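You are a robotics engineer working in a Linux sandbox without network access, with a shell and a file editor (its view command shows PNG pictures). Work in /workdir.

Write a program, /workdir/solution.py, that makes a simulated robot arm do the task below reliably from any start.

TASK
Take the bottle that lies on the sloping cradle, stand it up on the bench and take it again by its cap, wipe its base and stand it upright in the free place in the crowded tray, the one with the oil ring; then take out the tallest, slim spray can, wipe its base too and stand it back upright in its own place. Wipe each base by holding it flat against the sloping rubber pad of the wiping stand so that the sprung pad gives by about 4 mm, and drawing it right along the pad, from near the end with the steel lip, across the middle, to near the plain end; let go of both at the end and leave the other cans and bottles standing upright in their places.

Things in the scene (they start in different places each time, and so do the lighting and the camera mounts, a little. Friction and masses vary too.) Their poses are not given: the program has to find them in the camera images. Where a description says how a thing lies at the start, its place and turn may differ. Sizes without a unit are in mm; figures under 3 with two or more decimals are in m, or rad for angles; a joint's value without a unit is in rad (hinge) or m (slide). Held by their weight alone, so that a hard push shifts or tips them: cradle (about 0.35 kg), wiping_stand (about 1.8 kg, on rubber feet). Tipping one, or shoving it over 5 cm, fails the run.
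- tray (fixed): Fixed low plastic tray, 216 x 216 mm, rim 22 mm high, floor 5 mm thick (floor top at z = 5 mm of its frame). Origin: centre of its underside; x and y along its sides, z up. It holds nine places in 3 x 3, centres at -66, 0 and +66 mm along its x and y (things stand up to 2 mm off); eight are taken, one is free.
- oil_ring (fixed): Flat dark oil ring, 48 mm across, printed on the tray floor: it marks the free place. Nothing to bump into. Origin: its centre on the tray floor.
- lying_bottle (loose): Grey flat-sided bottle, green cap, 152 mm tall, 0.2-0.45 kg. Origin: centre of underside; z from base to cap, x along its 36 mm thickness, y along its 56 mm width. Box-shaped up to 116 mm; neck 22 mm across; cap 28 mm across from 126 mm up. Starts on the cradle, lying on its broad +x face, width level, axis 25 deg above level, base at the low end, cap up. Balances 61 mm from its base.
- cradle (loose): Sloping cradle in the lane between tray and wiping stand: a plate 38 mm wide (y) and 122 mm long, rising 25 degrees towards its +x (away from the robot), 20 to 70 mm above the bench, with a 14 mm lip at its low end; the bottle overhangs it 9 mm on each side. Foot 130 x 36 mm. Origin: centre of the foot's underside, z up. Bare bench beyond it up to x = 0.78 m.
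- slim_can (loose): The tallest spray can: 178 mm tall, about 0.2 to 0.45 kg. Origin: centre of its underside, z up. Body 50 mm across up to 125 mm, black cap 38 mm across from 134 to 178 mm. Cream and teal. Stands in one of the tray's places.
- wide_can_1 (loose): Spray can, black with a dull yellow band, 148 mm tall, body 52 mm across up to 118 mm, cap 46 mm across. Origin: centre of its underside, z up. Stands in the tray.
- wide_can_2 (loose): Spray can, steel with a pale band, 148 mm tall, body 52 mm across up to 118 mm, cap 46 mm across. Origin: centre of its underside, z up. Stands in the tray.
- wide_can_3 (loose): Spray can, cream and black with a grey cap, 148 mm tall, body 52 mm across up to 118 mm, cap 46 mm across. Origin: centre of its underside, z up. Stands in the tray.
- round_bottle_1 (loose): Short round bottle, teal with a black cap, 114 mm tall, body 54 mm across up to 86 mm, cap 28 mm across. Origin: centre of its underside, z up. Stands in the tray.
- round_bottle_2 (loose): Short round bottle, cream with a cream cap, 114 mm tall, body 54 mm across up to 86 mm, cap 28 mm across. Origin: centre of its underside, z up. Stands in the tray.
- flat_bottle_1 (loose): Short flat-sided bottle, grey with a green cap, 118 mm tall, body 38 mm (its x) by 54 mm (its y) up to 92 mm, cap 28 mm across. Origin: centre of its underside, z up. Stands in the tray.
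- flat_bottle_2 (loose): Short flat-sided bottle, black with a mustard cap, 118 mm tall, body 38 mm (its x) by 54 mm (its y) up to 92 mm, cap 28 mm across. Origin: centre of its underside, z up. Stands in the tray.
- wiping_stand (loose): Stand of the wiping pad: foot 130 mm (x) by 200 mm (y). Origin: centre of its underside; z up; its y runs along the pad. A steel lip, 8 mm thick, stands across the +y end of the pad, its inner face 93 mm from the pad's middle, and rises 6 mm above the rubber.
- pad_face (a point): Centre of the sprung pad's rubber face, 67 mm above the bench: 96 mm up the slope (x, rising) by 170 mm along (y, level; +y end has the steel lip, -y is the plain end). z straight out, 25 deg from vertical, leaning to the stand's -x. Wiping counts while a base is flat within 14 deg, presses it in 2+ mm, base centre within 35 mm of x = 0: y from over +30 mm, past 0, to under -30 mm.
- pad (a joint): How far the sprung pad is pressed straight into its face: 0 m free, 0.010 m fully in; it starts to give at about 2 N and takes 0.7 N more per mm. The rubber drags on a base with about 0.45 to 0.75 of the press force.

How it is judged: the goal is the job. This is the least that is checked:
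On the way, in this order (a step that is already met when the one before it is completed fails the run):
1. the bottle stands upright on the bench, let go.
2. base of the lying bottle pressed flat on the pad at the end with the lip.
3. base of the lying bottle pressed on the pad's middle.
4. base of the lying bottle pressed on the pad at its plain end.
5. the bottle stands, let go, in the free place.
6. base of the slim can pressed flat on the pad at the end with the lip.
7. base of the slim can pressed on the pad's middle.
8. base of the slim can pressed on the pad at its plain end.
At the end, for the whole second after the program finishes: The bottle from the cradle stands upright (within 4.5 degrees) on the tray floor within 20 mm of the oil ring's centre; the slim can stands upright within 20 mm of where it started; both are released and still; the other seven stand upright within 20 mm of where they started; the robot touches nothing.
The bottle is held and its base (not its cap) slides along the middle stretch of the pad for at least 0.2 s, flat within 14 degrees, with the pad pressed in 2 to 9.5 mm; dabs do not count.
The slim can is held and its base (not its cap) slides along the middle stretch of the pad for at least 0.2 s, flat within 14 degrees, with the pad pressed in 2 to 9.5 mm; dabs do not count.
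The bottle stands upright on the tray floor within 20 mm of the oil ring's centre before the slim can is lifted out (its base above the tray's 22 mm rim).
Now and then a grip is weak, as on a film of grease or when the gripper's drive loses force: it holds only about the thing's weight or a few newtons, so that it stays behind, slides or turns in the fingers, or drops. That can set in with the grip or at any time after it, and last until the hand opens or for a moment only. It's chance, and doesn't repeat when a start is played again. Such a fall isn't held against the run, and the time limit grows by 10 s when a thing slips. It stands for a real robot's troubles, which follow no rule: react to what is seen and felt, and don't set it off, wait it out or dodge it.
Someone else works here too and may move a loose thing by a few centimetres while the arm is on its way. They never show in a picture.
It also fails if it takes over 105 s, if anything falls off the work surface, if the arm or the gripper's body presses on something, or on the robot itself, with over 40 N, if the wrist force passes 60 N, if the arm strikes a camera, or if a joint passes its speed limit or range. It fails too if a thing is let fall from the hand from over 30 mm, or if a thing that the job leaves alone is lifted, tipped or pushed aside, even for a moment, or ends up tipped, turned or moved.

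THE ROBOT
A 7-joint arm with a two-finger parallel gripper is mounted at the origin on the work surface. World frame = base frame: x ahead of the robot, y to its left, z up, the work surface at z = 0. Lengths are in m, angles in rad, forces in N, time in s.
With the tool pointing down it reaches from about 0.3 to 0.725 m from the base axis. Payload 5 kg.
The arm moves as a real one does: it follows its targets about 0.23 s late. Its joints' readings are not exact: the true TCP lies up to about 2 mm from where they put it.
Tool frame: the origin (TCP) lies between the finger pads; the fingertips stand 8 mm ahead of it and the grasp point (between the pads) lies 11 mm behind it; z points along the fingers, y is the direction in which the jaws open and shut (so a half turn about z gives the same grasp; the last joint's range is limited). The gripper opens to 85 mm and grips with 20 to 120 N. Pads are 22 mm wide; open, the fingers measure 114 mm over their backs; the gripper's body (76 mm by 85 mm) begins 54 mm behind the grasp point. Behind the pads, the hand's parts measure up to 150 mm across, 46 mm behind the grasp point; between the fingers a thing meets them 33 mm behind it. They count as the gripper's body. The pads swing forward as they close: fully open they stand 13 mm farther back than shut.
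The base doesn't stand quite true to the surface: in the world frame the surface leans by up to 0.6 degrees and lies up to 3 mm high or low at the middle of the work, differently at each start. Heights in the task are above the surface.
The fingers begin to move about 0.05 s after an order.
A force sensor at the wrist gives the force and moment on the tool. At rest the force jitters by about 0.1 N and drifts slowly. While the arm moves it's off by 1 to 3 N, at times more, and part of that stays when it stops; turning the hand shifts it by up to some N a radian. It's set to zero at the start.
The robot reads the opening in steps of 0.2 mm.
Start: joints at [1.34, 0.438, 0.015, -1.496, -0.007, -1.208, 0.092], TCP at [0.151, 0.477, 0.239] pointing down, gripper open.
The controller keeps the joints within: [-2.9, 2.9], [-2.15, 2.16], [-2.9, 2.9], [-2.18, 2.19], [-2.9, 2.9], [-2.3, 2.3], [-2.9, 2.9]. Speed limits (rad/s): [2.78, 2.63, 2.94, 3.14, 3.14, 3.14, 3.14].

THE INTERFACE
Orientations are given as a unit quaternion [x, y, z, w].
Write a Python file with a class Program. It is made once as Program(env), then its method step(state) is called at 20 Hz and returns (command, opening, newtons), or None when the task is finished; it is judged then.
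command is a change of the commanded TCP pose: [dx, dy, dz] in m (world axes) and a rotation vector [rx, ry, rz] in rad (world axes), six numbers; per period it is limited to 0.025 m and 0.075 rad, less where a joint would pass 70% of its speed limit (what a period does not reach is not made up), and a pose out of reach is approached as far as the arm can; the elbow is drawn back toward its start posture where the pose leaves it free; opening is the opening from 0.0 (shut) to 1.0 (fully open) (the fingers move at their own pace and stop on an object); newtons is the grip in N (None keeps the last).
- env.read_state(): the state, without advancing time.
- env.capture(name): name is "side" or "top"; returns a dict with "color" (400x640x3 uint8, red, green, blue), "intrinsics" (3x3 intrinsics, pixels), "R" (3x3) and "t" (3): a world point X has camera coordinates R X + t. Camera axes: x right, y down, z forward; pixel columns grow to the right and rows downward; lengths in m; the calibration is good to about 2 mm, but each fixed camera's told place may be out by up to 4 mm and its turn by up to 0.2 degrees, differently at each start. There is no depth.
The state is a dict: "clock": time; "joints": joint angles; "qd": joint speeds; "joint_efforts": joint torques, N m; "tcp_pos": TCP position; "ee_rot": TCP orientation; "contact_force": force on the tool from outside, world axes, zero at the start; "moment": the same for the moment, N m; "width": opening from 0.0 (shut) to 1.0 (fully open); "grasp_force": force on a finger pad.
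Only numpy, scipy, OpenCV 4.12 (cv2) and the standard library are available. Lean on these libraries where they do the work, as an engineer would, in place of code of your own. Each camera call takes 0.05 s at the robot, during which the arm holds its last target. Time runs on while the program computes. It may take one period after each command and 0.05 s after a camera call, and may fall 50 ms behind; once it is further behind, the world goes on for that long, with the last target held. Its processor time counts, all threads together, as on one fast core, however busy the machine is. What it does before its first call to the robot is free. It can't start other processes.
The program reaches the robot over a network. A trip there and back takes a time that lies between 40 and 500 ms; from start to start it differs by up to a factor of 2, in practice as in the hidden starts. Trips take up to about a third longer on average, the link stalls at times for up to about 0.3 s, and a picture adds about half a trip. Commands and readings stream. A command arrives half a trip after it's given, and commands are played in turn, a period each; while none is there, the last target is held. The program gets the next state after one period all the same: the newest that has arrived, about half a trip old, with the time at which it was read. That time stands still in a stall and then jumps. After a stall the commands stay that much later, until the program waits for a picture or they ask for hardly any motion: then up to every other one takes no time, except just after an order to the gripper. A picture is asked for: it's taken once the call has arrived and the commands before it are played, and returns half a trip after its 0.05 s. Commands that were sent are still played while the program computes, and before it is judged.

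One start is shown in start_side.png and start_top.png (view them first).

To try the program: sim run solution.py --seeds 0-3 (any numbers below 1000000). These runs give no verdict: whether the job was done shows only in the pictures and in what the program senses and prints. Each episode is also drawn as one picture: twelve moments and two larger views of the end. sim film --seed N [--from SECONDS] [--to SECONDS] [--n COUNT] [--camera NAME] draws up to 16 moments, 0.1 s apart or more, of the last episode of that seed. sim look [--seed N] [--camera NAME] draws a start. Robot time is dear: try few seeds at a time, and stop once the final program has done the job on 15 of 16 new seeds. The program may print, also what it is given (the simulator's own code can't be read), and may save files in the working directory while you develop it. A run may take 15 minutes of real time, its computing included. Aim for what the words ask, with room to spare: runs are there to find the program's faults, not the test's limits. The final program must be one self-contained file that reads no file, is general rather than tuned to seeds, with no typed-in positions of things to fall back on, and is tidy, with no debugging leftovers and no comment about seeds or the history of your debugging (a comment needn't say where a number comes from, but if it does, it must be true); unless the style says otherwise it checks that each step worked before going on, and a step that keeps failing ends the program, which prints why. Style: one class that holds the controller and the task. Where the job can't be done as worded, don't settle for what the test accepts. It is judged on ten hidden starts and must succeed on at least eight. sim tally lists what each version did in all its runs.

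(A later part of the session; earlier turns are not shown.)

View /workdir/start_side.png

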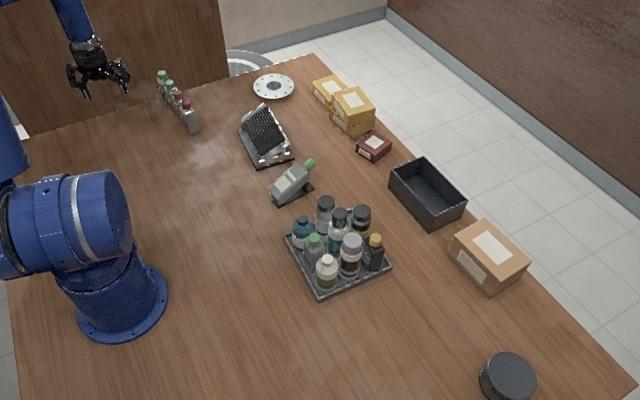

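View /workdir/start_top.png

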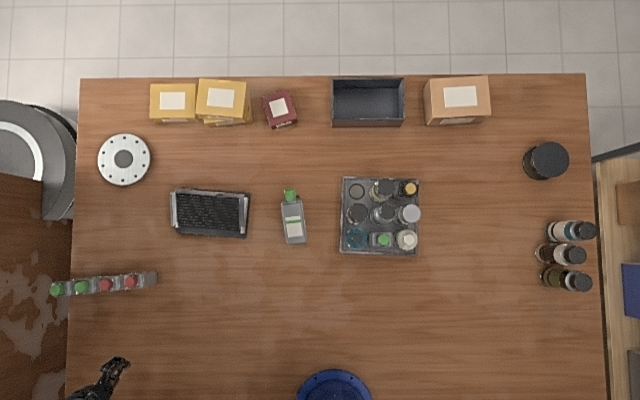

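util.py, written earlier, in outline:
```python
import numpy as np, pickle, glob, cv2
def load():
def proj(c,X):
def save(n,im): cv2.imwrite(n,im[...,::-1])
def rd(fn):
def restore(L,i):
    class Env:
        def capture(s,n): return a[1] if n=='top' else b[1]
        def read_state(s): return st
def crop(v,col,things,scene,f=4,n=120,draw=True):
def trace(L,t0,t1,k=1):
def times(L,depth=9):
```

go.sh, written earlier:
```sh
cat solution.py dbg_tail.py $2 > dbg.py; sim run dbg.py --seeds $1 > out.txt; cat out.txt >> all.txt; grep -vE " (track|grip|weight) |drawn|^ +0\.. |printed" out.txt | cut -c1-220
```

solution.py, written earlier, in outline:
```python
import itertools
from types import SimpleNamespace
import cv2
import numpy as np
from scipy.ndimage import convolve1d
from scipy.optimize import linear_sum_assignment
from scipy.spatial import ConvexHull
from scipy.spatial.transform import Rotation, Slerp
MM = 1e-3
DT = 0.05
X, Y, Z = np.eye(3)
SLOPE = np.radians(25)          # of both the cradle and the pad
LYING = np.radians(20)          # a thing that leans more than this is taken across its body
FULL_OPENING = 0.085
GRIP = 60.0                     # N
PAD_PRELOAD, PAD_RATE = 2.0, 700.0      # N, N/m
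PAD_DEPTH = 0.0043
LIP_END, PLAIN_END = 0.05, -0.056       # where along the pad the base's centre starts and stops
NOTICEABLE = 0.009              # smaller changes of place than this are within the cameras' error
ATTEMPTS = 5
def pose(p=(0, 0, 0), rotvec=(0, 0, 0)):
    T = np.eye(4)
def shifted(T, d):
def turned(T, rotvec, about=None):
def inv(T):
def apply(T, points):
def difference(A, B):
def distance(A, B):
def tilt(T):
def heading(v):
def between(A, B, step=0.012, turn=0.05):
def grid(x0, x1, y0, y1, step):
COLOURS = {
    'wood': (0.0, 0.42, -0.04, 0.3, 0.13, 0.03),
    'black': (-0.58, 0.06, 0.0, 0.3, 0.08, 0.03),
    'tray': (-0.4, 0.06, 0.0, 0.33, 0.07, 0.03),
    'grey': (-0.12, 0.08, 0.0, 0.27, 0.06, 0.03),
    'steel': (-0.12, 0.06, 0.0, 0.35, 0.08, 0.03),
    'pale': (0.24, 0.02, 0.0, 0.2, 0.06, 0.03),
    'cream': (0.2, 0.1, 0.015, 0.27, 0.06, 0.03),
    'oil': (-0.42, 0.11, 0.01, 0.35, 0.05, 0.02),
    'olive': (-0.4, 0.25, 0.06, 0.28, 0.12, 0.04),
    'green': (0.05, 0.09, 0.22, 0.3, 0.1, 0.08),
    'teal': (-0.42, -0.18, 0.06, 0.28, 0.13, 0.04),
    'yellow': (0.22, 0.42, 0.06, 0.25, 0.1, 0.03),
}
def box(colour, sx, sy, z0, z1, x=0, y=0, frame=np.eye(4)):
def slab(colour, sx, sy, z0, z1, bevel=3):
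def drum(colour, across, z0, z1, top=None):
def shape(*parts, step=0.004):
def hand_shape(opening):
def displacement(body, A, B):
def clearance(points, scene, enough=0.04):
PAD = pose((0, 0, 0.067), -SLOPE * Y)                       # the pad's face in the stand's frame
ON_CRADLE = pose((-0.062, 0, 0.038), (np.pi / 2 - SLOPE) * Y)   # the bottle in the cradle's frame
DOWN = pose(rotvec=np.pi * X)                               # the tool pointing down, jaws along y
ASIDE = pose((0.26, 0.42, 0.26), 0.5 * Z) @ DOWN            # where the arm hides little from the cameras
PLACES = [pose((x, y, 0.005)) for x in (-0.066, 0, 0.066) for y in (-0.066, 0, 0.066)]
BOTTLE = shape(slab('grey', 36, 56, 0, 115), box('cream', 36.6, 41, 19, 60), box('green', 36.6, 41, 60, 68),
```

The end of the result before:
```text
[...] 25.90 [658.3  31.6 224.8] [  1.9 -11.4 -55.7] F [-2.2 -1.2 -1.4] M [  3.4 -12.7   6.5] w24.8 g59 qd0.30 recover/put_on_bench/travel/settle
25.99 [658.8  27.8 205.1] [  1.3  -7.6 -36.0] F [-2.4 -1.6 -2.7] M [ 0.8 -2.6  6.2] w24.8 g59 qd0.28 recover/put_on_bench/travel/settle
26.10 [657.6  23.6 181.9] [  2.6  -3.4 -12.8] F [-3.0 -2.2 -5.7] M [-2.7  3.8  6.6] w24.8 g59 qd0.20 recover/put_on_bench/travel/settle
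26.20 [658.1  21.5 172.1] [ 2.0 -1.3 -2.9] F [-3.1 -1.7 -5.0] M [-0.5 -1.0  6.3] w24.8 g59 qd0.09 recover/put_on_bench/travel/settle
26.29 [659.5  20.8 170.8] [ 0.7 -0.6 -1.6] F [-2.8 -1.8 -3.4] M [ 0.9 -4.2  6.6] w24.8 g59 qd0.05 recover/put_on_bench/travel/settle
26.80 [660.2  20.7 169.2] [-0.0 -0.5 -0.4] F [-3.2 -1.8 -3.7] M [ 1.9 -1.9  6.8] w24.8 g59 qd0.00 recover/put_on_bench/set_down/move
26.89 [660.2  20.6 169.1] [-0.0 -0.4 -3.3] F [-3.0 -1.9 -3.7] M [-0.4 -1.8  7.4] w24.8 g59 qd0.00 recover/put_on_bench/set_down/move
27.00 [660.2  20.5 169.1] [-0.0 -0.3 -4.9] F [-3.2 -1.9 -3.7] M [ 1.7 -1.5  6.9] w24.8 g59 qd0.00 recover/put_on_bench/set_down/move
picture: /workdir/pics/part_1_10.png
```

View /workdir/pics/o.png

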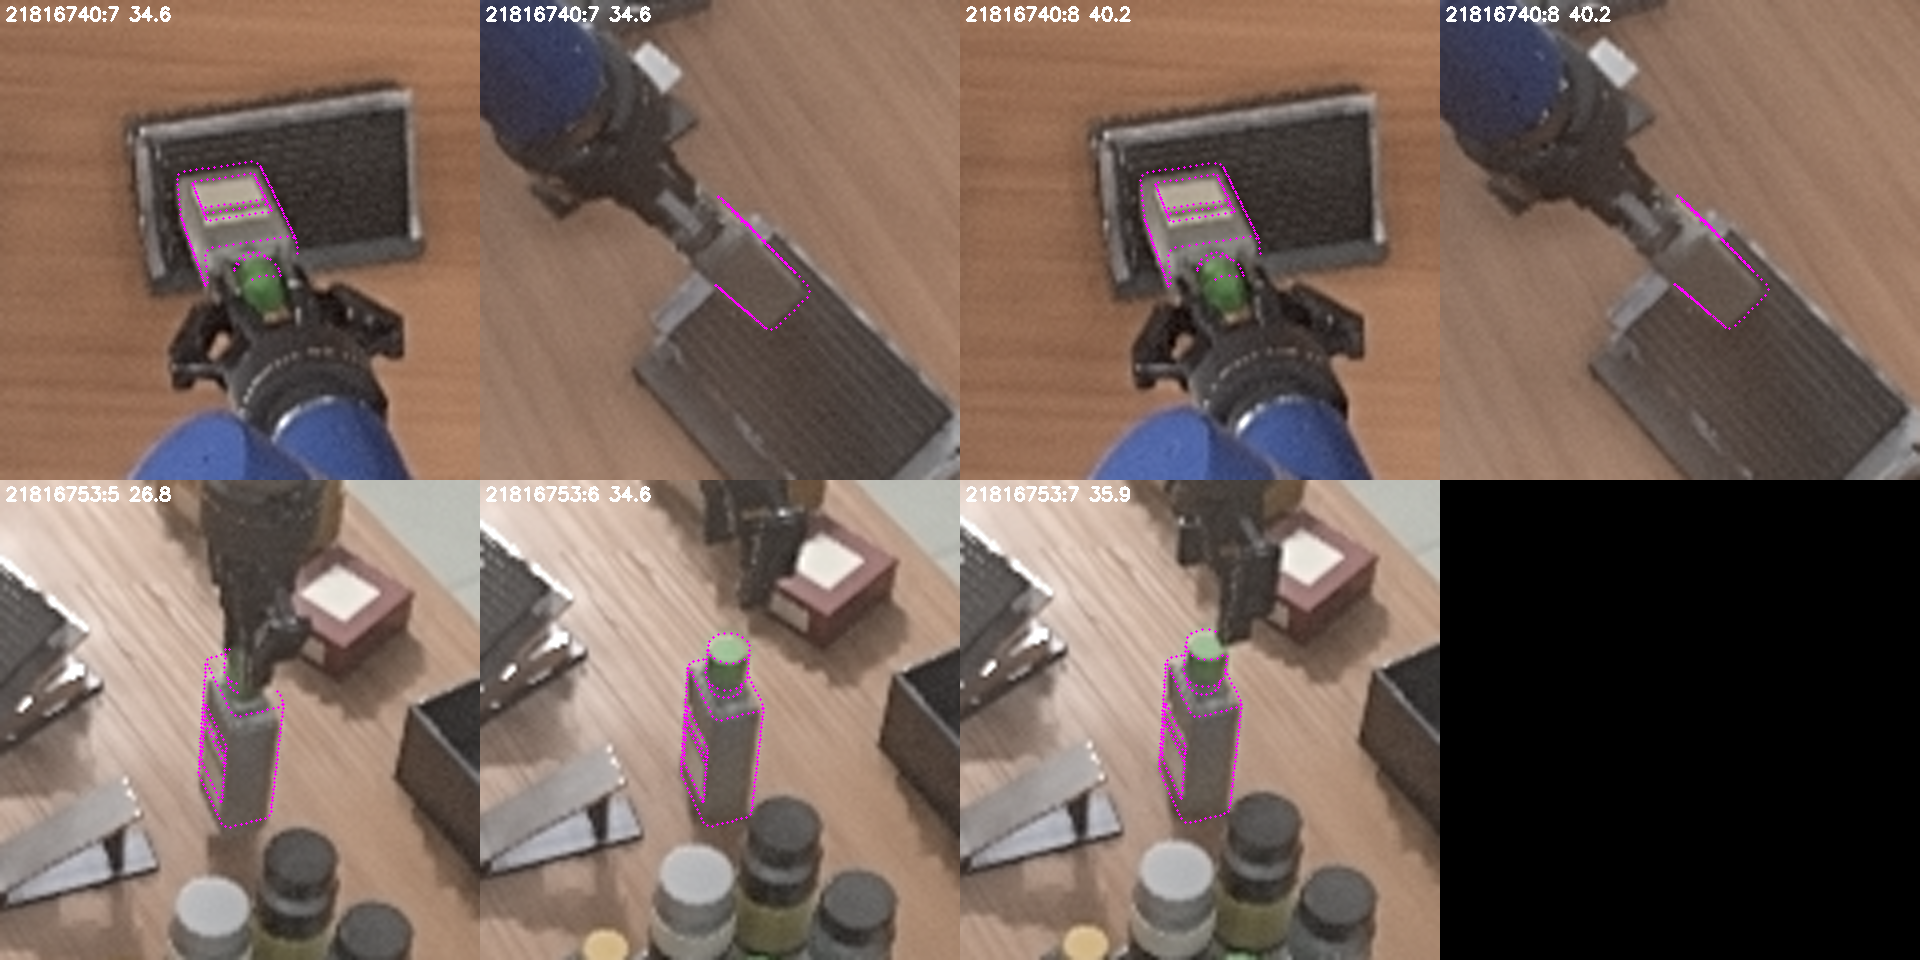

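```bash
cd /workdir; python3 -c "
from util import *
import solution as S
from solution import *
np.set_printoptions(precision=3,suppress=True)
L=rd('21816740');p,_,_=restore(L,7);l=L['log']
def at(t): return min(l,key=lambda x:abs(x[0]['clock']-t))[0]
P=p.stand@PAD
for t0,t1 in((35.7,37.9),(35.7,36.88),(43.5,45.9),(51.4,53.8)):
  a=at(t0);b=at(t1);p.state=b;T=inv(P)@p.tool@p.bottle.grip;print(T[:3,3],np.degrees(difference(np.eye(4),T)[3:]))
  R=p.tool[:3,:3];print('F',(b['contact_force']-a['contact_force'])@R,'M',(b['moment']-a['moment'])@R, 'Fpad',(b['contact_force']-a['contact_force'])@P[:3,:3])
# sensor offset from free-hanging weight
p,_,_=restore(L,7)
save('pics/o.png',np.hstack([crop(v,c,[(STAND,p.stand)],p.arm()+[(BOTTLE,p.tool@p.bottle.grip)],8,120) for v,c in zip(p.views,p.cols)]))
L=rd('20783366');l=L['log'];a=at(29.3);b=at(31.23);p.state=b;R=p.tool[:3,:3];print('F',(b['contact_force']-a['contact_force'])@R,'M',(b['moment']-a['moment'])@R)
"
```

View /workdir/pics/o.png

```text
[ 0.02   0.05  -0.004] [ 0.065  0.063 -0.07 ]
F [ -3.234  -3.933 -34.849] M [ 1.024 -0.552 -0.01 ] Fpad [-3.213  3.913 34.853]
[ 0.021  0.05  -0.002] [ 0.088  0.069 -0.046]
F [-0.598 -0.416 -3.567] M [ 0.147 -0.068 -0.004] Fpad [-0.595  0.413  3.568]
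[ 0.02   0.05  -0.004] [ 0.06   0.06  -0.073]
F [ -2.782  -3.525 -34.277] M [ 0.969 -0.557 -0.011] Fpad [-2.763  3.507 34.28 ]
[ 0.02   0.05  -0.004] [ 0.066  0.063 -0.074]
F [ -2.593  -4.251 -34.293] M [ 1.19  -0.508 -0.031] Fpad [-2.572  4.229 34.298]
F [ 0.624 -3.887 -5.325] M [1.066 0.066 0.009]
```

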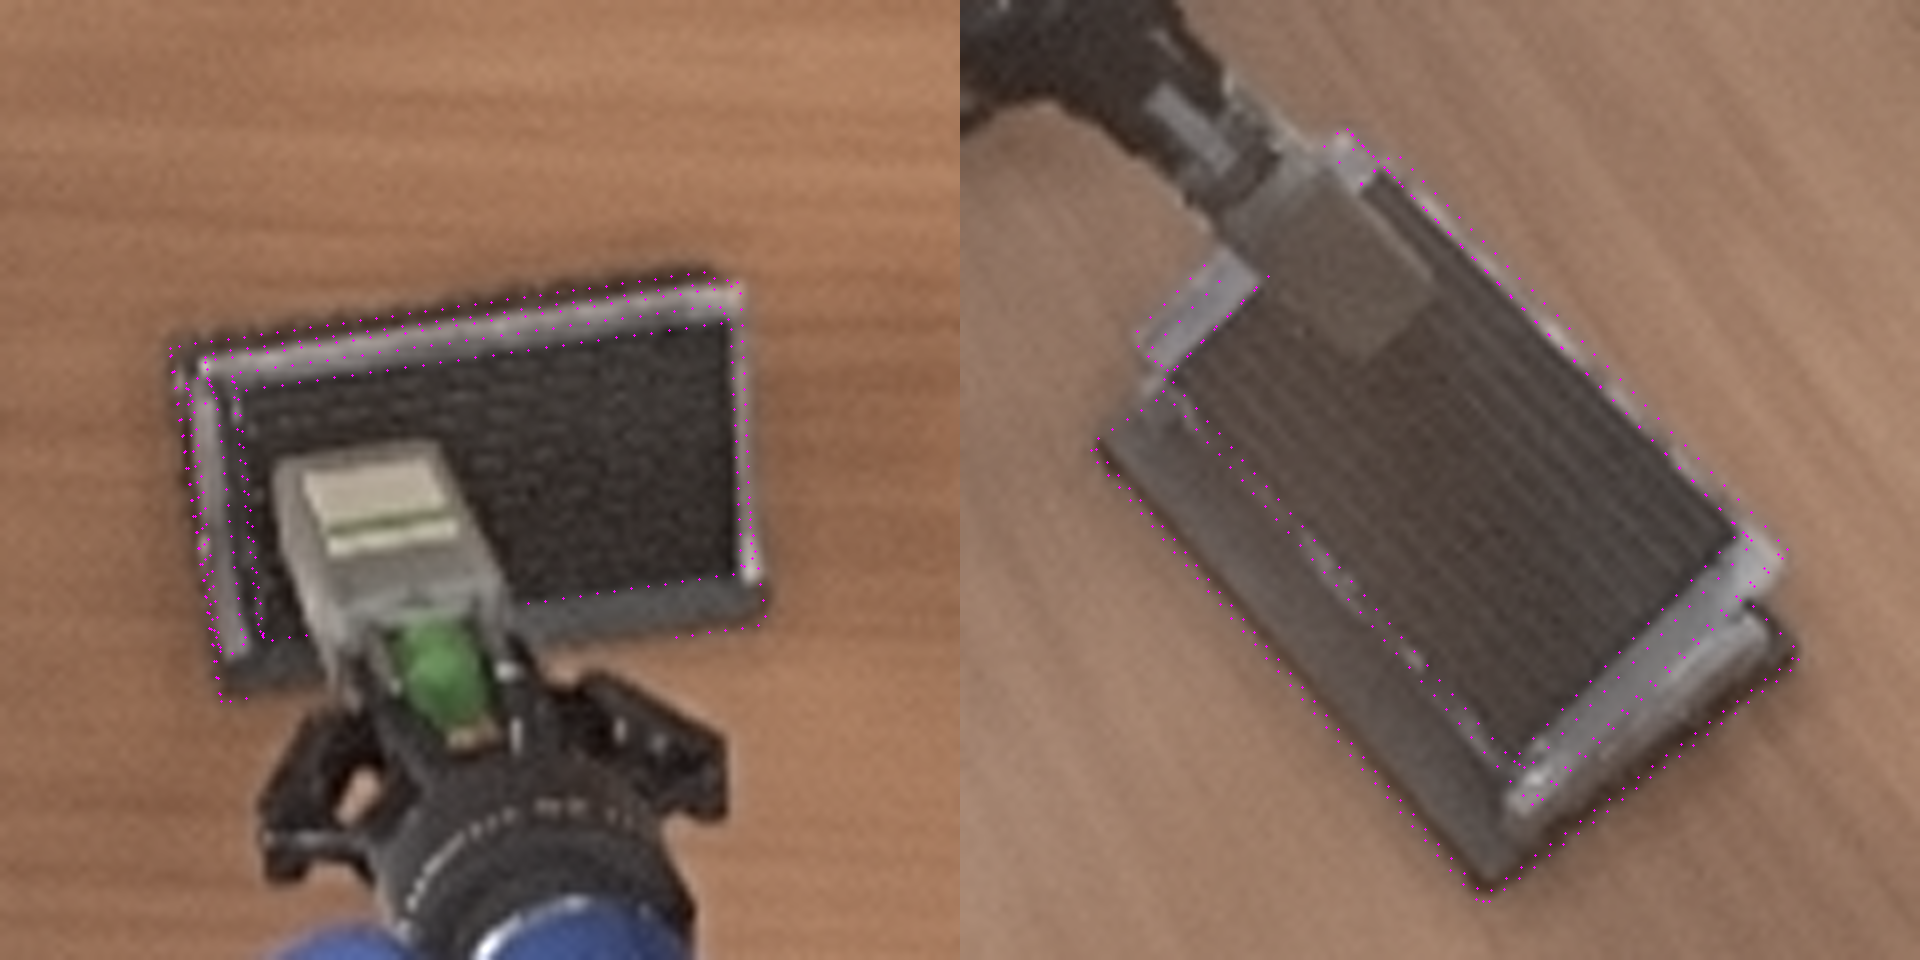

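```bash
cd /workdir; python3 -c "
from util import *
import itertools,glob
for f in ['21190436','21190415','21190380','21816568','21816704','21816753']:
  l=rd(f)['log'];o=[]
  for k,g in itertools.groupby(l,key=lambda x:x[0]['grasp_force']>3):
    g=list(g)[12:-3]
    if k and len(g)>5: w=np.array([x[0]['width']*85 for x in g]);F=[x[0]['grasp_force'] for x in g];o.append('%.1f[%.1f,%.1f] g%.0f-%.0f'%(w[0],w.min()-w[0],w.max()-w[0],min(F),max(F)))
  print(f,*o,sep='  ')
times(rd('21816568'))" | awk '{print}' | paste - - | cut -c1-160
```

```text
21190436  55.1[0.0,0.0] g64-64  27.4[-0.3,0.0] g9-13  26.3[-0.2,0.0] g58-60  36.5[0.0,0.0] g60-61	21190415  55.0[0.0,0.0] g64-64  26.2[0.0,0.0] g59-60  36.5[0.0
21190380  55.0[0.0,0.0] g64-65  26.0[0.0,0.0] g59-60  26.2[0.0,0.0] g59-60  36.5[0.0,0.0] g60-62	21816568  55.0[0.0,0.0] g64-65  26.2[0.0,0.0] g59-61  36.5[-0.2
21816704  55.0[0.0,0.0] g64-64  26.0[0.0,0.0] g59-61  36.5[0.0,0.0] g60-61	21816753  55.0[0.0,0.0] g64-64  26.0[-1.2,0.8] g24-59  26.0[0.0,0.0] g58-61  36.5[-0.
stand_up/travel/move                                         3.59 2.50	stand_up/travel/settle                                       0.61 0.60
stand_up/take/move                                           1.41 1.00	stand_up/take/settle                                         1.10 1.10
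stand_up/take/mean_force                                     0.20 0.20	stand_up/take/set_fingers                                    0.54 0.55
stand_up/take/move                                           0.46 0.45	stand_up/take/settle                                         0.35 0.35
stand_up/take/mean_force                                     0.20 0.20	stand_up/put_on_bench/travel/move                            2.26 2.15
stand_up/put_on_bench/travel/settle                          0.95 0.95	stand_up/put_on_bench/set_down/move                          1.42 0.45
stand_up/put_on_bench/set_down/settle                        0.45 0.45	stand_up/put_on_bench/set_down/mean_force                    0.19 0.20
stand_up/put_on_bench/set_down/feel                          3.26 3.25	stand_up/put_on_bench/set_down                               0.04 0.05
stand_up/put_on_bench/set_down/set_fingers                   0.30 0.30	stand_up/put_on_bench/set_down/move                          0.66 0.65
stand_up/put_on_bench/set_down/settle                        0.65 0.65	take_by_cap/travel/move                                      2.43 1.70
take_by_cap/travel/settle                                    0.65 0.65	take_by_cap/take/move                                        1.28 0.90
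take_by_cap/take/settle                                      1.20 1.20	take_by_cap/take/mean_force                                  0.20 0.20
take_by_cap/take/set_fingers                                 0.60 0.60	take_by_cap/take/move                                        0.45 0.45
take_by_cap/take/settle                                      0.40 0.40	take_by_cap/take/mean_force                                  0.20 0.20
wipe/travel/move                                             1.90 1.90	wipe/travel/settle                                           0.75 0.75
wipe/stroke/move                                             1.49 0.60	wipe/stroke/settle                                           0.40 0.40
wipe/stroke/mean_force                                       0.20 0.20	wipe/stroke/feel                                             0.99 1.00
wipe/stroke/settle                                           0.41 0.40	wipe/stroke/mean_force                                       0.20 0.20
wipe/stroke/move                                             0.30 0.30	wipe/stroke                                                  3.44 3.45
wipe/move                                                    0.51 0.50	wipe/settle                                                  0.35 0.35
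put_in_tray/travel/move                                      2.63 1.70	put_in_tray/travel/settle                                    0.64 0.65
put_in_tray/set_down/move                                    2.19 1.85	put_in_tray/set_down/settle                                  1.26 1.25
put_in_tray/set_down/mean_force                              0.20 0.20	put_in_tray/set_down/feel                                    3.75 3.75
put_in_tray/set_down                                         0.04 0.05	put_in_tray/set_down/set_fingers                             0.26 0.25
put_in_tray/set_down/move                                    0.64 0.65	put_in_tray/set_down/settle                                  0.51 0.50
take_by_cap/travel/move                                      1.03 0.55	take_by_cap/travel/settle                                    0.66 0.65
take_by_cap/take/move                                        1.33 1.00	take_by_cap/take/settle                                      0.54 0.55
take_by_cap/take/mean_force                                  0.21 0.20	take_by_cap/take/set_fingers                                 0.59 0.60
take_by_cap/take/move                                        0.46 0.45	take_by_cap/take/settle                                      0.55 0.55
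take_by_cap/take/mean_force                                  0.20 0.20	wipe/travel/move                                             2.10 2.10
wipe/travel/settle                                           0.65 0.65	wipe/stroke/move                                             1.58 0.60
wipe/stroke/settle                                           0.40 0.40	wipe/stroke/mean_force                                       0.20 0.20
wipe/stroke/feel                                             0.85 0.85	wipe/stroke/settle                                           0.40 0.40
wipe/stroke/mean_force                                       0.19 0.20	wipe/stroke/move                                             0.30 0.30
wipe/stroke                                                  3.46 3.45	wipe/move                                                    0.50 0.50
wipe/settle                                                  0.35 0.35	put_in_tray/travel/move                                      2.52 1.45
put_in_tray/travel/settle                                    0.59 0.60	put_in_tray/set_down/move                                    2.08 1.65
put_in_tray/set_down/settle                                  0.69 0.70	put_in_tray/set_down/mean_force                              0.21 0.20
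put_in_tray/set_down/feel                                    1.89 1.90	put_in_tray/set_down                                         0.06 0.05
put_in_tray/set_down/set_fingers                             0.34 0.35	put_in_tray/set_down/move                                    0.66 0.65
put_in_tray/set_down/settle                                  0.45 0.45
```

```bash
cd /workdir && sed -n 1,620p solution.py
```

```bash
cd /workdir && sed -n 620,1300p solution.py
```

```bash
cd /workdir && cat go.sh dbg_tail.py ed.py util.py; ls; sim tally
```

```text
"""Stand a bottle up, wipe its base and a spray can's base, and stand both in a crowded tray.

Things are found by fitting their shapes to both cameras' pictures and are looked at again
just before each contact. The bench, the pad and the tray floor are then found by touch.
The task is a generator that yields one command per period; a step that fails raises
RuntimeError, after which the thing is set down or looked for, and taken again.
"""
import itertools
from types import SimpleNamespace

import cv2
import numpy as np
from scipy.ndimage import convolve1d
from scipy.optimize import linear_sum_assignment
from scipy.spatial import ConvexHull
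from scipy.spatial.transform import Rotation, Slerp

MM = 1e-3
DT = 0.05
X, Y, Z = np.eye(3)
SLOPE = np.radians(25)          # of both the cradle and the pad
LYING = np.radians(20)          # a thing that leans more than this is taken across its body
FULL_OPENING = 0.085
GRIP = 60.0                     # N
PAD_PRELOAD, PAD_RATE = 2.0, 700.0      # N, N/m
PAD_DEPTH = 0.0043
LIP_END, PLAIN_END = 0.05, -0.056       # where along the pad the base's centre starts and stops
NOTICEABLE = 0.009              # smaller changes of place than this are within the cameras' error
ATTEMPTS = 5


# ---------------------------------------------------------------- poses (4x4)

def pose(p=(0, 0, 0), rotvec=(0, 0, 0)):
    T = np.eye(4)
    T[:3, :3] = cv2.Rodrigues(np.asarray(rotvec, float))[0]
    T[:3, 3] = p
    return T


def shifted(T, d):
    return pose(d) @ T


def turned(T, rotvec, about=None):
    """T turned in world axes about a point, by default its own origin."""
    about = T[:3, 3] if about is None else about
    return pose(about, rotvec) @ pose(-about) @ T


def inv(T):
    return np.linalg.inv(T)


def apply(T, points):
    return points @ T[:3, :3].T + T[:3, 3]


def difference(A, B):
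    """The shift and the rotation vector, in world axes, that take A to B."""
    return np.r_[B[:3, 3] - A[:3, 3], Rotation.from_matrix(B[:3, :3] @ A[:3, :3].T).as_rotvec()]


def distance(A, B):
    return np.linalg.norm(B[:3, 3] - A[:3, 3])


def tilt(T):
    return np.arccos(np.clip(T[2, 2], -1, 1))


def heading(v):
    return np.arctan2(v[1], v[0])


def between(A, B, step=0.012, turn=0.05):
    """Evenly spaced poses after A, up to and including B."""
    d = difference(A, B)
    n = int(max(np.linalg.norm(d[:3]) / step, np.linalg.norm(d[3:]) / turn)) + 1
    return [shifted(turned(A, d[3:] * k / n), d[:3] * k / n) for k in range(1, n + 1)]


def grid(x0, x1, y0, y1, step):
    return np.mgrid[x0:x1:step, y0:y1:step, 0:1].reshape(3, -1).T


# ------------------------------------- shapes: lists of convex parts, given in mm

# Log brightness relative to the bench, red-blue and green-magenta; then the spread of each.
COLOURS = {
    'wood': (0.0, 0.42, -0.04, 0.3, 0.13, 0.03),
    'black': (-0.58, 0.06, 0.0, 0.3, 0.08, 0.03),
    'tray': (-0.4, 0.06, 0.0, 0.33, 0.07, 0.03),
    'grey': (-0.12, 0.08, 0.0, 0.27, 0.06, 0.03),
    'steel': (-0.12, 0.06, 0.0, 0.35, 0.08, 0.03),
    'pale': (0.24, 0.02, 0.0, 0.2, 0.06, 0.03),
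    'cream': (0.2, 0.1, 0.015, 0.27, 0.06, 0.03),
    'oil': (-0.42, 0.11, 0.01, 0.35, 0.05, 0.02),
    'olive': (-0.4, 0.25, 0.06, 0.28, 0.12, 0.04),
    'green': (0.05, 0.09, 0.22, 0.3, 0.1, 0.08),
    'teal': (-0.42, -0.18, 0.06, 0.28, 0.13, 0.04),
    'yellow': (0.22, 0.42, 0.06, 0.25, 0.1, 0.03),
}


def box(colour, sx, sy, z0, z1, x=0, y=0, frame=np.eye(4)):
    corners = itertools.product((x - sx / 2, x + sx / 2), (y - sy / 2, y + sy / 2), (z0, z1))
    return colour, apply(frame, MM * np.array(list(corners)))


def slab(colour, sx, sy, z0, z1, bevel=3):
    """A box with its upright edges bevelled."""
    return colour, np.vstack([box(colour, sx - 2 * bevel, sy, z0, z1)[1], box(colour, sx, sy - 2 * bevel, z0, z1)[1]])


def drum(colour, across, z0, z1, top=None):
    a = np.linspace(0, 2 * np.pi, 20, endpoint=False)
    rings = [np.c_[d / 2 * np.cos(a), d / 2 * np.sin(a), np.full(20, z)]
             for d, z in ((across, z0), (top or across, z1))]
    return colour, MM * np.vstack(rings)


def shape(*parts, step=0.004):
    """A body of convex parts, with points sampled on its edges and on its outer surface.

    An edge point holds its place, its direction and the normals of its two faces;
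    a skin point holds its place, its normal and the index of its colour.
    """
    hulls = [ConvexHull(v) for _, v in parts]
    planes = [np.unique(h.equations.round(6), axis=0) for h in hulls]
    edges, skin = [], []
    rng = np.random.default_rng(0)
    for (colour, v), hull in zip(parts, hulls):
        normals = hull.equations[:, :3]
        for f, corners in enumerate(hull.simplices):
            for k, g in enumerate(hull.neighbors[f]):
                if f < g and normals[f] @ normals[g] < 0.999:
                    a, b = v[np.delete(corners, k)]
                    length = np.linalg.norm(b - a)
                    n = round(length / step)
                    edges += [(a + (b - a) * (i + 0.5) / n, (b - a) / length, normals[f], normals[g])
                              for i in range(n)]
        a, b, c = v[hull.simplices].transpose(1, 0, 2)
        area = np.cumsum(np.linalg.norm(np.cross(b - a, c - a), axis=1)) / 2
        face = np.searchsorted(area, np.arange(step ** 2, area[-1], 4 * step ** 2))
        points = np.einsum('nk,nkj->nj', rng.dirichlet(np.ones(3), len(face)), v[hull.simplices[face]])
        skin.append(np.c_[points, normals[face], np.full(len(face), list(COLOURS).index(colour))])
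    skin = np.vstack(skin)
    above = skin[:, :3] + 1e-4 * skin[:, 3:6]
    skin = skin[np.all([(above @ e[:, :3].T + e[:, 3]).max(1) > 0 for e in planes], axis=0)]
    corners = np.vstack([v for _, v in parts])
    low, high = corners.min(0), corners.max(0)
    return SimpleNamespace(parts=parts, planes=planes, edges=np.array(edges), skin=skin, corners=corners,
                           points=np.vstack([corners, skin[::3, :3]]), low=low, high=high)


def hand_shape(opening):
    """The gripper in the tool frame: fingers, their links and the body."""
    half = opening / 2
    tip = 8 - 57 + np.sqrt(57 ** 2 - (half - 5) ** 2)
    knuckle = min(half + 45, 75)
    return shape(*[box('black', 22, 14.5, tip - 38, tip, y=s * (half + 7.25)) for s in (-1, 1)],
                 *[box('black', 38, knuckle - half, -85, tip - 38, y=s * (half + knuckle) / 2) for s in (-1, 1)],
                 box('black', 76, 85, -170, -65), step=0.007)


def displacement(body, A, B):
    """How far the ends of the body's long axis move at most from pose A to pose B."""
    size = body.high - body.low
    ends = (body.low + body.high) / 2 + np.outer((-0.5, 0.5), size * (size == size.max()))
    return np.linalg.norm(apply(A - B, ends), axis=1).max()


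def clearance(points, scene, enough=0.04):
    """Lower bound of the distance from the points to the (shape, pose) pairs of the scene."""
    least = enough
    for body, T in scene:
        local = apply(inv(T), points)
        local = local[((local > body.low - enough) & (local < body.high + enough)).all(1)]
        for e in body.planes if len(local) else ():
            least = min(least, (local @ e[:, :3].T + e[:, 3]).max(1).min())
    return least


PAD = pose((0, 0, 0.067), -SLOPE * Y)                       # the pad's face in the stand's frame
ON_CRADLE = pose((-0.062, 0, 0.038), (np.pi / 2 - SLOPE) * Y)   # the bottle in the cradle's frame
DOWN = pose(rotvec=np.pi * X)                               # the tool pointing down, jaws along y
ASIDE = pose((0.26, 0.42, 0.26), 0.5 * Z) @ DOWN            # where the arm hides little from the cameras
PLACES = [pose((x, y, 0.005)) for x in (-0.066, 0, 0.066) for y in (-0.066, 0, 0.066)]

BOTTLE = shape(slab('grey', 36, 56, 0, 115), box('cream', 36.6, 41, 19, 60), box('green', 36.6, 41, 60, 68),
               box('cream', 36.6, 41, 68, 79), drum('grey', 22, 115, 126), drum('green', 28, 126, 152))
CAN = shape(drum('cream', 50, 0, 20), drum('teal', 50, 20, 94), drum('cream', 50, 94, 124),
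            drum('steel', 50, 124, 135, 36), drum('black', 38, 135, 178))
RING = shape(drum('black', 48, -1, 0), drum('oil', 41, 0, 0.1))
OTHERS = (
    shape(drum('black', 52, 0, 27), drum('olive', 52, 27, 80), drum('black', 52, 80, 118),
          drum('steel', 52, 118, 126, 44), drum('black', 46, 126, 148)),
    shape(drum('steel', 52, 0, 27), drum('grey', 52, 27, 75), drum('steel', 52, 75, 118),
          drum('steel', 52, 118, 126, 44), drum('black', 46, 126, 148)),
    shape(drum('steel', 52, 0, 27), drum('black', 52, 27, 82), drum('cream', 52, 82, 118),
          drum('steel', 52, 118, 126, 44), drum('pale', 46, 126, 148)),
    shape(drum('cream', 54, 0, 57), drum('teal', 54, 57, 86), drum('teal', 54, 86, 100, 26),
          drum('black', 28, 100, 114)),
    shape(drum('olive', 54, 0, 57), drum('cream', 54, 57, 86), drum('cream', 54, 86, 100, 26),
          drum('cream', 28, 100, 114)),
    shape(slab('grey', 38, 54, 0, 92), drum('green', 28, 100, 118)),
    shape(slab('black', 38, 54, 0, 92), drum('yellow', 28, 100, 118)))
TRAY = shape(box('tray', 208, 208, 0, 5), *[box('tray', 4, 216, 0, 22, x=s) for s in (-106, 106)],
             *[box('tray', 216, 4, 0, 22, y=s) for s in (-106, 106)], step=0.008)
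TRAY_BLOCK = shape(box('steel', 216, 216, 0, 22), step=0.008)
FULL_TRAY = shape(box('steel', 190, 190, 30, 178), step=0.02)       # the space its contents may take
STAND = shape(box('black', 130, 200, 0, 8), box('steel', 108, 186, -22, -16, frame=PAD),
              box('black', 96, 170, -16, 0, frame=PAD), box('steel', 96, 8, -16, 6, y=97, frame=PAD), step=0.006)
CRADLE = shape(box('black', 130, 36, 0, 5), box('black', 12, 16, 5, 55, x=35),
               box('black', 5, 38, 0, 122, x=20.5, frame=ON_CRADLE),
               box('black', 19, 38, -4, 0, x=13.5, frame=ON_CRADLE), step=0.008)
BEYOND_BARE_BENCH = shape(box('wood', 200, 1400, 0, 130, x=880), step=0.05)
PATCH = shape(box('steel', 24, 24, 0, 35))                  # stands for any piece of a lost item
HANDS = {mm: hand_shape(mm) for mm in range(25, 90, 5)}
FLANGE = shape(drum('steel', 217, 0, 8), drum('steel', 170, 8, 200))    # the robot's foot
FLANGE.edges = FLANGE.edges[np.linalg.norm(FLANGE.edges[:, 0, :2], axis=1) > 0.1]


# ----------------------------------------- the arm (lengths fitted to its readings)

AXES = np.array([Z, Y, Z, -Y, Z, -Y, Z])
LINKS = np.array([(0, 0.0998, 0.331), (0, 0, 0.4201), (0, -0.0827, 0), (0, 0, 0.3407),
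                  (0, -0.0598, 0), (0, 0, 0.3508), (0, 0, 0)])
JOINT_RANGE = np.array([2.9, 2.15, 2.9, 2.18, 2.9, 2.3, 2.9])
JOINT_SPEED = np.array([2.78, 2.63, 2.94, 3.14, 3.14, 3.14, 3.14])
WRIST_NEAR, WRIST_FAR = 0.385, 0.742        # comfortable distances from shoulder to wrist
ARM = ((1, shape(drum('steel', 260, -100, 520), step=0.05)),        # (joint, envelope of what it carries)
       (3, shape(drum('steel', 210, -90, 410), step=0.05)),
       (5, shape(drum('steel', 80, 0, 190), step=0.02)))


def kinematics(q):
    """The tool's pose, its Jacobian and the joints' frames."""
    T, frames = np.eye(4), []
    for axis, link, value in zip(AXES, LINKS, q):
        T = T @ pose(rotvec=axis * value)
        frames.append(T.copy())
        T[:3, 3] += T[:3, :3] @ link
    frames = np.array(frames)
    axes = np.einsum('nij,nj->ni', frames[:, :3, :3], AXES)
    return T * (-1, -1, 1, 1), np.c_[np.cross(axes, T[:3, 3] - frames[:, :3, 3]), axes].T, frames


def follow(q, path, rest):
    """The joints along a dense path, with the elbow drawn towards rest; None if the arm can't follow it."""
    joints = [q]
    for T in path:
        for _ in range(6):
            here, J, _ = kinematics(q)
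            error = difference(here, T)
            if np.abs(error).max() < 0.002:
                break
            inverse = J.T @ np.linalg.inv(J @ J.T + 1e-4 * np.eye(6))
            q = q + inverse @ error + 0.015 * (np.eye(7) - inverse @ J) @ (rest - q)
        else:
            return None
        if (np.abs(q) > JOINT_RANGE - 0.02).any():
            return None
        joints.append(q)
    return np.array(joints)


def wrist_distance(T):
    return np.linalg.norm(T[:3, 3] - LINKS[5, 2] * T[:3, 2] - LINKS[0, 2] * Z)


def within_reach(T, ahead):
    """T, leaned about the point that far ahead of the tool by just enough to suit the wrist."""
    pivot = T[:3, 3] + ahead * T[:3, 2]
    wrist = T[:3, 3] - LINKS[5, 2] * T[:3, 2]
    outwards = np.cross(Z, wrist) / np.linalg.norm(wrist[:2])
    for _ in range(40):
        reach = wrist_distance(T)
        if WRIST_NEAR <= reach <= WRIST_FAR:
            break
        T = turned(T, outwards * (0.003 if reach < WRIST_NEAR else -0.003), pivot)
    return T


# --------------------------------------------------------------------- vision

OFFSETS = np.arange(-6, 6.1, 0.25)          # pixels across an edge
ON_BENCH = (0.02, 0.02, 0.0005, 0.001, 0.001, 0.2)      # freedom of a fit: shift, then turn
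IN_PLACE = (0.0003, 0.0003, 0.0003, 0.001, 0.001, 0.002)
ANY_WAY = (0.01, 0.01, 0.01, 0.2, 0.2, 0.2)
NO_SHIFT = np.zeros((1, 3))


def project(view, points):
    q = apply(view.T, points)
    return (q @ view.K[:2].T) / np.maximum(q[..., 2:], 0.05)


def sample(image, uv):
    uv = uv.astype(np.float32)
    return cv2.remap(image, uv[..., 0], uv[..., 1], cv2.INTER_LINEAR, borderMode=cv2.BORDER_REPLICATE)


def corrected(view, correction):
    T = correction @ view.T
    return SimpleNamespace(**{**vars(view), 'T': T, 'eye': inv(T)[:3, 3]})


def make_view(name, shot, correction):
    """A picture with its camera; match tells, per colour and pixel, how much likelier it is than bare bench."""
    T = np.eye(4)
    T[:3, :3], T[:3, 3] = shot['R'], shot['t']
    mix = np.array([[0.3, 0.59, 0.11], [1, 0, -1], [-0.5, 1, -0.5]], np.float32)
    image = cv2.GaussianBlur(cv2.transform(shot['color'].astype(np.float32), mix), (0, 0), 0.6)
    view = corrected(SimpleNamespace(name=name, K=shot['intrinsics'], T=T, image=image), correction)
    view.free = np.ones(image.shape[:2], np.float32)
    bench = sample(image, project(view, grid(0.25, 0.75, -0.4, 0.4, 0.02))[None])[0]
    level, red = map(float, np.median(bench[bench[:, 1] > np.percentile(bench[:, 1], 35), :2], axis=0))
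    light, a, b = image.reshape(-1, 3).T
    light = light + 0.1 * level
    channels = np.array([np.log(light / (1.1 * level)), a / light, b / light])
    table = np.array(list(COLOURS.values()), np.float32)
    table[0, 1] = red / (1.1 * level) - 0.02
    mean, weight = table[:, :3], table[:, 3:] ** -2 / 12
    cost = np.c_[weight, -2 * weight * mean] @ np.r_[channels ** 2, channels]
    cost += (weight * mean ** 2).sum(1, keepdims=True)
    np.minimum(cost, 1, out=cost)
    view.channels, view.bench_cost = channels, cost[0].copy()
    view.match = np.subtract(view.bench_cost, cost, out=cost).reshape(-1, *image.shape[:2])
    return view


def outline(view, points, origin=0):
    """The points' convex outline in the picture, in eighths of a pixel."""
    return cv2.convexHull((8 * (project(view, points) - origin)).astype(np.int32))


def masked(view, scene):
    """The view with no colour evidence where the bodies of the scene are."""
    free = view.free.copy()
    for body, T in scene:
        for _, corners in body.parts:
            cv2.fillConvexPoly(free, outline(view, apply(T, corners)), 0, shift=3)
    return SimpleNamespace(**{**vars(view), 'free': free})


def against(view, first):
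    """The view with its colours matched against the first view; where that is masked, against bench or black."""
    change = np.minimum(np.float32([0.2, 0.05, 0.025]) ** -2 / 12 @ (view.channels - first.channels) ** 2, 1)
    bench = view.bench_cost.reshape(first.free.shape)
    unknown = bench - view.match[list(COLOURS).index('black')].clip(0)
    background = np.where(first.free > 0, change.reshape(bench.shape), unknown)
    return SimpleNamespace(**{**vars(view), 'match': view.match + (background - bench)})


def hidden(eye, points, scene):
    """Which of the points the bodies of the scene hide from the eye."""
    out = np.zeros(len(points), bool)
    for body, T in scene:
        local, ray = apply(inv(T), points), (eye - points) @ T[:3, :3] + 1e-12
        a, b = (body.low - local) / ray, (body.high - local) / ray
        near = np.flatnonzero(~out & (np.minimum(a, b).max(1).clip(0) < np.maximum(a, b).min(1)))
        for e in body.planes if len(near) else ():
            height, rate = e[:, :3] @ local[near].T + e[:, 3:] + 0.0006, e[:, :3] @ ray[near].T
            t = -height / rate
            out[near] |= np.where(rate < 0, t, 0).max(0).clip(0) < np.where(rate > 0, t, 1).min(0)
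    return out


def visible_edges(view, body, T, scene):
    """Points and directions, in the body's frame, of its outlines and creases that the view shows."""
    p, along, n1, n2 = body.edges.transpose(1, 0, 2)
    ray = apply(inv(T), view.eye) - p
    front1, front2 = (n1 * ray).sum(1) > 0, (n2 * ray).sum(1) > 0
    keep = (front1 ^ front2) | (front1 & front2 & ((n1 * n2).sum(1) < 0.7))
    p, along = p[keep], along[keep]
    uv = project(view, apply(T, p))
    keep = (uv > 4).all(1) & (uv < np.array(view.image.shape[1::-1]) - 5).all(1)
    keep &= ~hidden(view.eye, apply(T, p), [(body, T), *scene])
    return p[keep], along[keep]


def edge_profiles(view, T, p, along):
    """Image positions and normals of edge points, and the edge strength (0 to 1) at OFFSETS from them."""
    uv = project(view, apply(T, p))
    tangent = project(view, apply(T, p + MM * along)) - uv
    normal = tangent[:, ::-1] * (1, -1) / (np.linalg.norm(tangent, axis=1, keepdims=True) + 1e-9)
    wider = np.arange(OFFSETS[0] - 0.5, OFFSETS[-1] + 0.6, 0.25)
    line = sample(view.image, uv[:, None] + wider[:, None] * normal[:, None])
    level = line[..., 0].mean(1, keepdims=True) + 15
    contrast = (line[:, 4:] - line[:, :-4]) ** 2 @ np.float32([1, 2.25, 4]) / level ** 2
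    return uv, normal, contrast / (contrast + 0.17 ** 2)


def fit_edges(views, bodies, place, spread, scene, widths):
    """Fit parameters x, with the prior 0 +- spread, so that the bodies' edges lie on the pictures' edges.

    place(x) gives the poses of the bodies and the corrections of the views. Edges are sought
    within ever smaller widths (pixels). Returns x and the mean strength of the edges it lands on.
    """
    spread = np.asarray(spread, float)
    x = np.zeros(len(spread))

    def placed(x):
        poses, corrections = place(x * spread)
        return poses, [corrected(v, C) for v, C in zip(views, corrections)]

    for width in widths:
        poses, cams = placed(x)
        whole = [*zip(bodies, poses), *scene]
        groups = [(i, j, *visible_edges(cam, body, poses[j], whole[:j] + whole[j + 1:]))
                  for i, cam in enumerate(cams) for j, body in enumerate(bodies)]
        groups = [g for g in groups if len(g[2])]
        if not groups:
            return x * spread, 0.0
        uv, normal, strength = map(np.concatenate, zip(*[edge_profiles(cams[i], poses[j], p, a)
                                                         for i, j, p, a in groups]))
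        J = np.empty((len(uv), len(x)))
        for k, step in enumerate(0.01 * np.eye(len(x))):
            poses, cams = placed(x + step)
            moved = np.concatenate([project(cams[i], apply(poses[j], p)) for i, j, p, _ in groups])
            J[:, k] = ((moved - uv) * normal).sum(1) / 0.01
        dx, peaks = np.zeros(len(x)), strength ** 3
        for _ in range(10):
            window = np.exp(-0.5 * np.float32((OFFSETS - (J @ dx).clip(-6, 6)[:, None]) / width).clip(-6, 6) ** 2)
            total = (peaks * window).sum(1) + 1e-9
            target = (peaks * window) @ OFFSETS / total
            weight = total / (total + 0.1 * window.sum(1))
            dx = np.linalg.solve(J.T @ (weight[:, None] * J) + np.eye(len(x)), J.T @ (weight * target) - x)
        x = x + dx
    found = strength[np.arange(len(J)), np.abs(OFFSETS - (J @ dx)[:, None]).argmin(1)]
    return x * spread, found.sum() / (len(found) + 10)


def refine(views, body, T, scene, spread, frame=None, widths=(1.8, 1.2, 0.8)):
    """Pose and edge score of one body, free by spread along and about the axes of frame."""
    frame = pose(T[:3, 3]) if frame is None else frame
    inside = inv(frame) @ T

    def place(x):
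        return [frame @ pose(x[:3], x[3:]) @ inside], [np.eye(4)] * len(views)
    x, score = fit_edges(views, [body], place, spread, scene, widths)
    return place(x)[0][0], score


def colour_scores(views, body, T, shifts):
    """How well the body's colours match the masked views, with its pose T moved by each of the shifts."""
    score = np.zeros(len(shifts))
    for view in views:
        points, normals = apply(T, body.skin[:, :3]), body.skin[:, 3:6] @ T[:3, :3].T
        ray = view.eye - T[:3, 3] - shifts.mean(0)
        facing = np.float32(normals @ ray / np.linalg.norm(ray))
        keep = np.flatnonzero(facing > 0.15)
        every = 1 + len(keep) // 130
        keep = keep[::every]
        P = view.K @ view.T[:3]
        u, v, w = (np.float32(P[:, :3] @ shifts.T)[:, :, None]
                   + np.float32(P[:, :3] @ points[keep].T + P[:, 3:])[:, None])
        rows, cols = view.free.shape
        pixel = np.int32(v / w + 0.5).clip(0, rows - 1) * cols + np.int32(u / w + 0.5).clip(0, cols - 1)
        match = view.match.take(pixel + np.int32(body.skin[keep, 6]) * rows * cols) * view.free.take(pixel)
        score += match @ facing[keep] * every / (len(points) / 4)
    return score / len(views)


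def rough_poses(views, body, poses, shifts, count):
    """The few best of poses x shifts by colour, at most one for each of the poses."""
    scores = np.array([colour_scores(views, body, T, shifts) for T in poses])
    return [shifted(poses[i], shifts[scores[i].argmax()]) for i in np.argsort(-scores.max(1))[:count]]


def best_fit(views, body, guesses, scene, spread, frame=None):
    """The best of the guesses after refining each: its pose, edge score and colour score."""
    fits = [refine(views, body, T, scene, spread, frame) for T in guesses]
    fits = [(T, edge, colour_scores(views, body, T, NO_SHIFT)[0]) for T, edge in fits]
    return max(fits, key=lambda fit: fit[1] + fit[2])


def is_better(fit, other):
    """Whether a fit is clearly better than another, on edges alone and with colour."""
    return fit[1] > other[1] + 0.05 and fit[1] + fit[2] > other[1] + other[2] + 0.08


def around(view, T, radii, z):
    """The picture's channels on level circles about the axis of T: radius x angle x channel."""
    a = np.linspace(0, 2 * np.pi, 36, endpoint=False)
    circles = np.multiply.outer(radii, np.c_[np.cos(a), np.sin(a), 0 * a]) + z * Z
    return sample(view.image, project(view, apply(T, circles)))


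def ring_evidence(view, T):
    """How much of a thin dark circle with an even inside shows at T (0 to 1)."""
    core, inside, line, outside = around(view, T, MM * np.array([10, 16.5, 22, 28]), 0)[..., 0]
    dip = np.minimum(inside, outside) - line - np.abs(inside - core)
    return np.clip(dip / (inside + 15) / 0.08, 0, 1).mean()


def cap_evidence(view, thing, T):
    """How much of the rim of the thing's even, round top shows when it stands at T (0 to 1)."""
    radius = thing.parts[-1][1][:, 0].max()
    core, inside, outside = around(view, T, np.array([0.3 * radius, radius - 0.005, radius + 0.004]), thing.high[2])
    step = np.linalg.norm(outside - inside, axis=1) - 2 * np.linalg.norm(inside - core.mean(0), axis=1)
    return np.clip(step / (inside[:, 0] + 15) / 0.15, 0, 1).mean()


def tray_contents(views, tray):
    """The places of (RING, CAN, *OTHERS): the layout of the tray that paints most like the views."""
    things, names = (RING, CAN, *OTHERS), list(COLOURS)
    spots = [tray @ P for P in PLACES]
    layers = []
    for view in views:
        extent = project(view, apply(tray, np.vstack([TRAY.corners, FULL_TRAY.corners])))
        low, high = extent.min(0).astype(int).clip(0), extent.max(0).astype(int)
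        match = view.match[:, low[1]:high[1], low[0]:high[0]].copy()
        empty = cv2.fillConvexPoly(np.zeros(match.shape[1:], np.int32),
                                   outline(view, apply(tray, TRAY.corners), low), names.index('tray'), shift=3)
        polygons = [[[(outline(view, apply(T, v), low), names.index(c)) for c, v in thing.parts]
                     for T in spots] for thing in things]
        layers.append((match, empty, polygons, [np.linalg.norm(T[:2, 3] - view.eye[:2]) for T in spots]))

    evidence = np.sum([[[2 * ring_evidence(view, T) if thing is RING else cap_evidence(view, thing, T)
                         for T in spots] for thing in things] for view in views], axis=0)

    def likeness(layout):
        total = 200 * sum(evidence[i, j] for i, j in layout.items())
        for match, empty, polygons, away in layers:
            labels = empty.copy()
            for i in sorted(layout, key=lambda i: (i > 0, -away[layout[i]])):
                for polygon, colour in polygons[i][layout[i]]:
                    cv2.fillConvexPoly(labels, polygon, colour, shift=3)
            total += match.take(labels.ravel() * labels.size + np.arange(labels.size)).sum()
        return total

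    alone = [[likeness({i: j}) for j in range(9)] for i in range(9)]
    layout = dict(enumerate(linear_sum_assignment(alone, maximize=True)[1]))
    swaps = [(i, j) for i in range(9) for j in range(i)]
    rounds = [(i, j, k) for i in (0, 1) for j, k in itertools.permutations(range(i + 1, 9), 2)]
    while True:
        for cycles in (swaps, rounds):
            options = [{**layout, **{i: layout[j] for i, j in zip(c, c[1:] + c[:1])}} for c in cycles]
            best = max([layout, *options], key=likeness)
            if best is not layout:
                layout = best
                break
        else:
            return [PLACES[layout[i]] for i in range(9)]


def adjust(views, bodies, poses, scene):
    """Fit the cameras' errors, the bench and the things on it together, anchored on the robot's foot.

    The first three bodies are free on the bench; the rest move with the first.
    Returns the corrections of the views, the bench's pose and the bodies' poses.
    """
    middle = pose(np.mean([T[:3, 3] for T in poses[:3]], axis=0) * (1, 1, 0))

    def place(x):
        corrections = [pose(x[k:k + 3], x[k + 3:k + 6]) for k in (0, 6)]
        bench = middle @ pose(x[12] * Z, (x[13], x[14], 0)) @ inv(middle)
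        moves = [bench @ pose(T[:3, 3] + (dx, dy, 0), turn * Z) @ pose(-T[:3, 3])
                 for T, (dx, dy, turn) in zip(poses, x[15:].reshape(3, 3))]
        moves += moves[:1] * (len(poses) - 3)
        return [M @ T for M, T in zip(moves, poses)] + [np.eye(4)], corrections, bench

    spread = 0.3 * np.array([0.002] * 12 + [0.002, 0.005, 0.005] + [0.02, 0.02, 0.1] * 3)
    x, _ = fit_edges(views, [*bodies, FLANGE], lambda x: place(x)[:2], spread, scene, (2.0, 0.9))
    poses, corrections, bench = place(x)
    return corrections, bench, poses[:-1]


class Program:
    def __init__(self, env):
        self.env = env
        self.state = None
        self.rest = None                # the start posture
        self.target = None              # the commanded tool pose
        self.opening = FULL_OPENING
        self.held = None                # the item in the hand
        self.dropped = False            # whether it has been lost on the way and not been found again
        self.weak = False               # whether the grip on it has been felt to weaken
        self.corrections = {'top': np.eye(4), 'side': np.eye(4)}
        self.bench = self.tray = self.stand = self.cradle = None
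        self.others = []
        self.first_views = {}
        # pose: where it is when not held; grip: its pose in the tool frame when held;
        # depth: how far below its top the tool point goes when it is taken by the cap.
        self.bottle = SimpleNamespace(name='bottle', body=BOTTLE, height=0.152, cap=0.028, depth=0.018,
                                      sides=(0.056, 0.036), pose=None, home=None, grip=None, wiped=False)
        self.can = SimpleNamespace(name='slim can', body=CAN, height=0.178, cap=0.038, depth=0.025,
                                   sides=(0.050,), pose=None, home=None, grip=None, wiped=False)
        self.grip_width = 0.0
        self.doubt = 0.0                # how much lower than thought the held item's base may be
        self.commands = self.task()

    def step(self, state):
        self.state = state
        return next(self.commands, None)

    # ------------------------------------------------------------------ task

    def task(self):
        self.rest, self.target = np.array(self.state['joints']), self.tool
        try:
            self.survey()
            for item in (self.bottle, self.can):
                yield from self.see_through(item)
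        except RuntimeError as trouble:
            print(f'Stopped: {trouble}')

    def see_through(self, item):
        """Do one item's job, going on from wherever the item is after a step has failed."""
        for attempt in range(ATTEMPTS):
            try:
                if attempt:
                    yield from self.recover(item)
                    if item.wiped and self.is_home(item):
                        return
                if tilt(item.pose) > LYING:
                    yield from self.stand_up(item)
```

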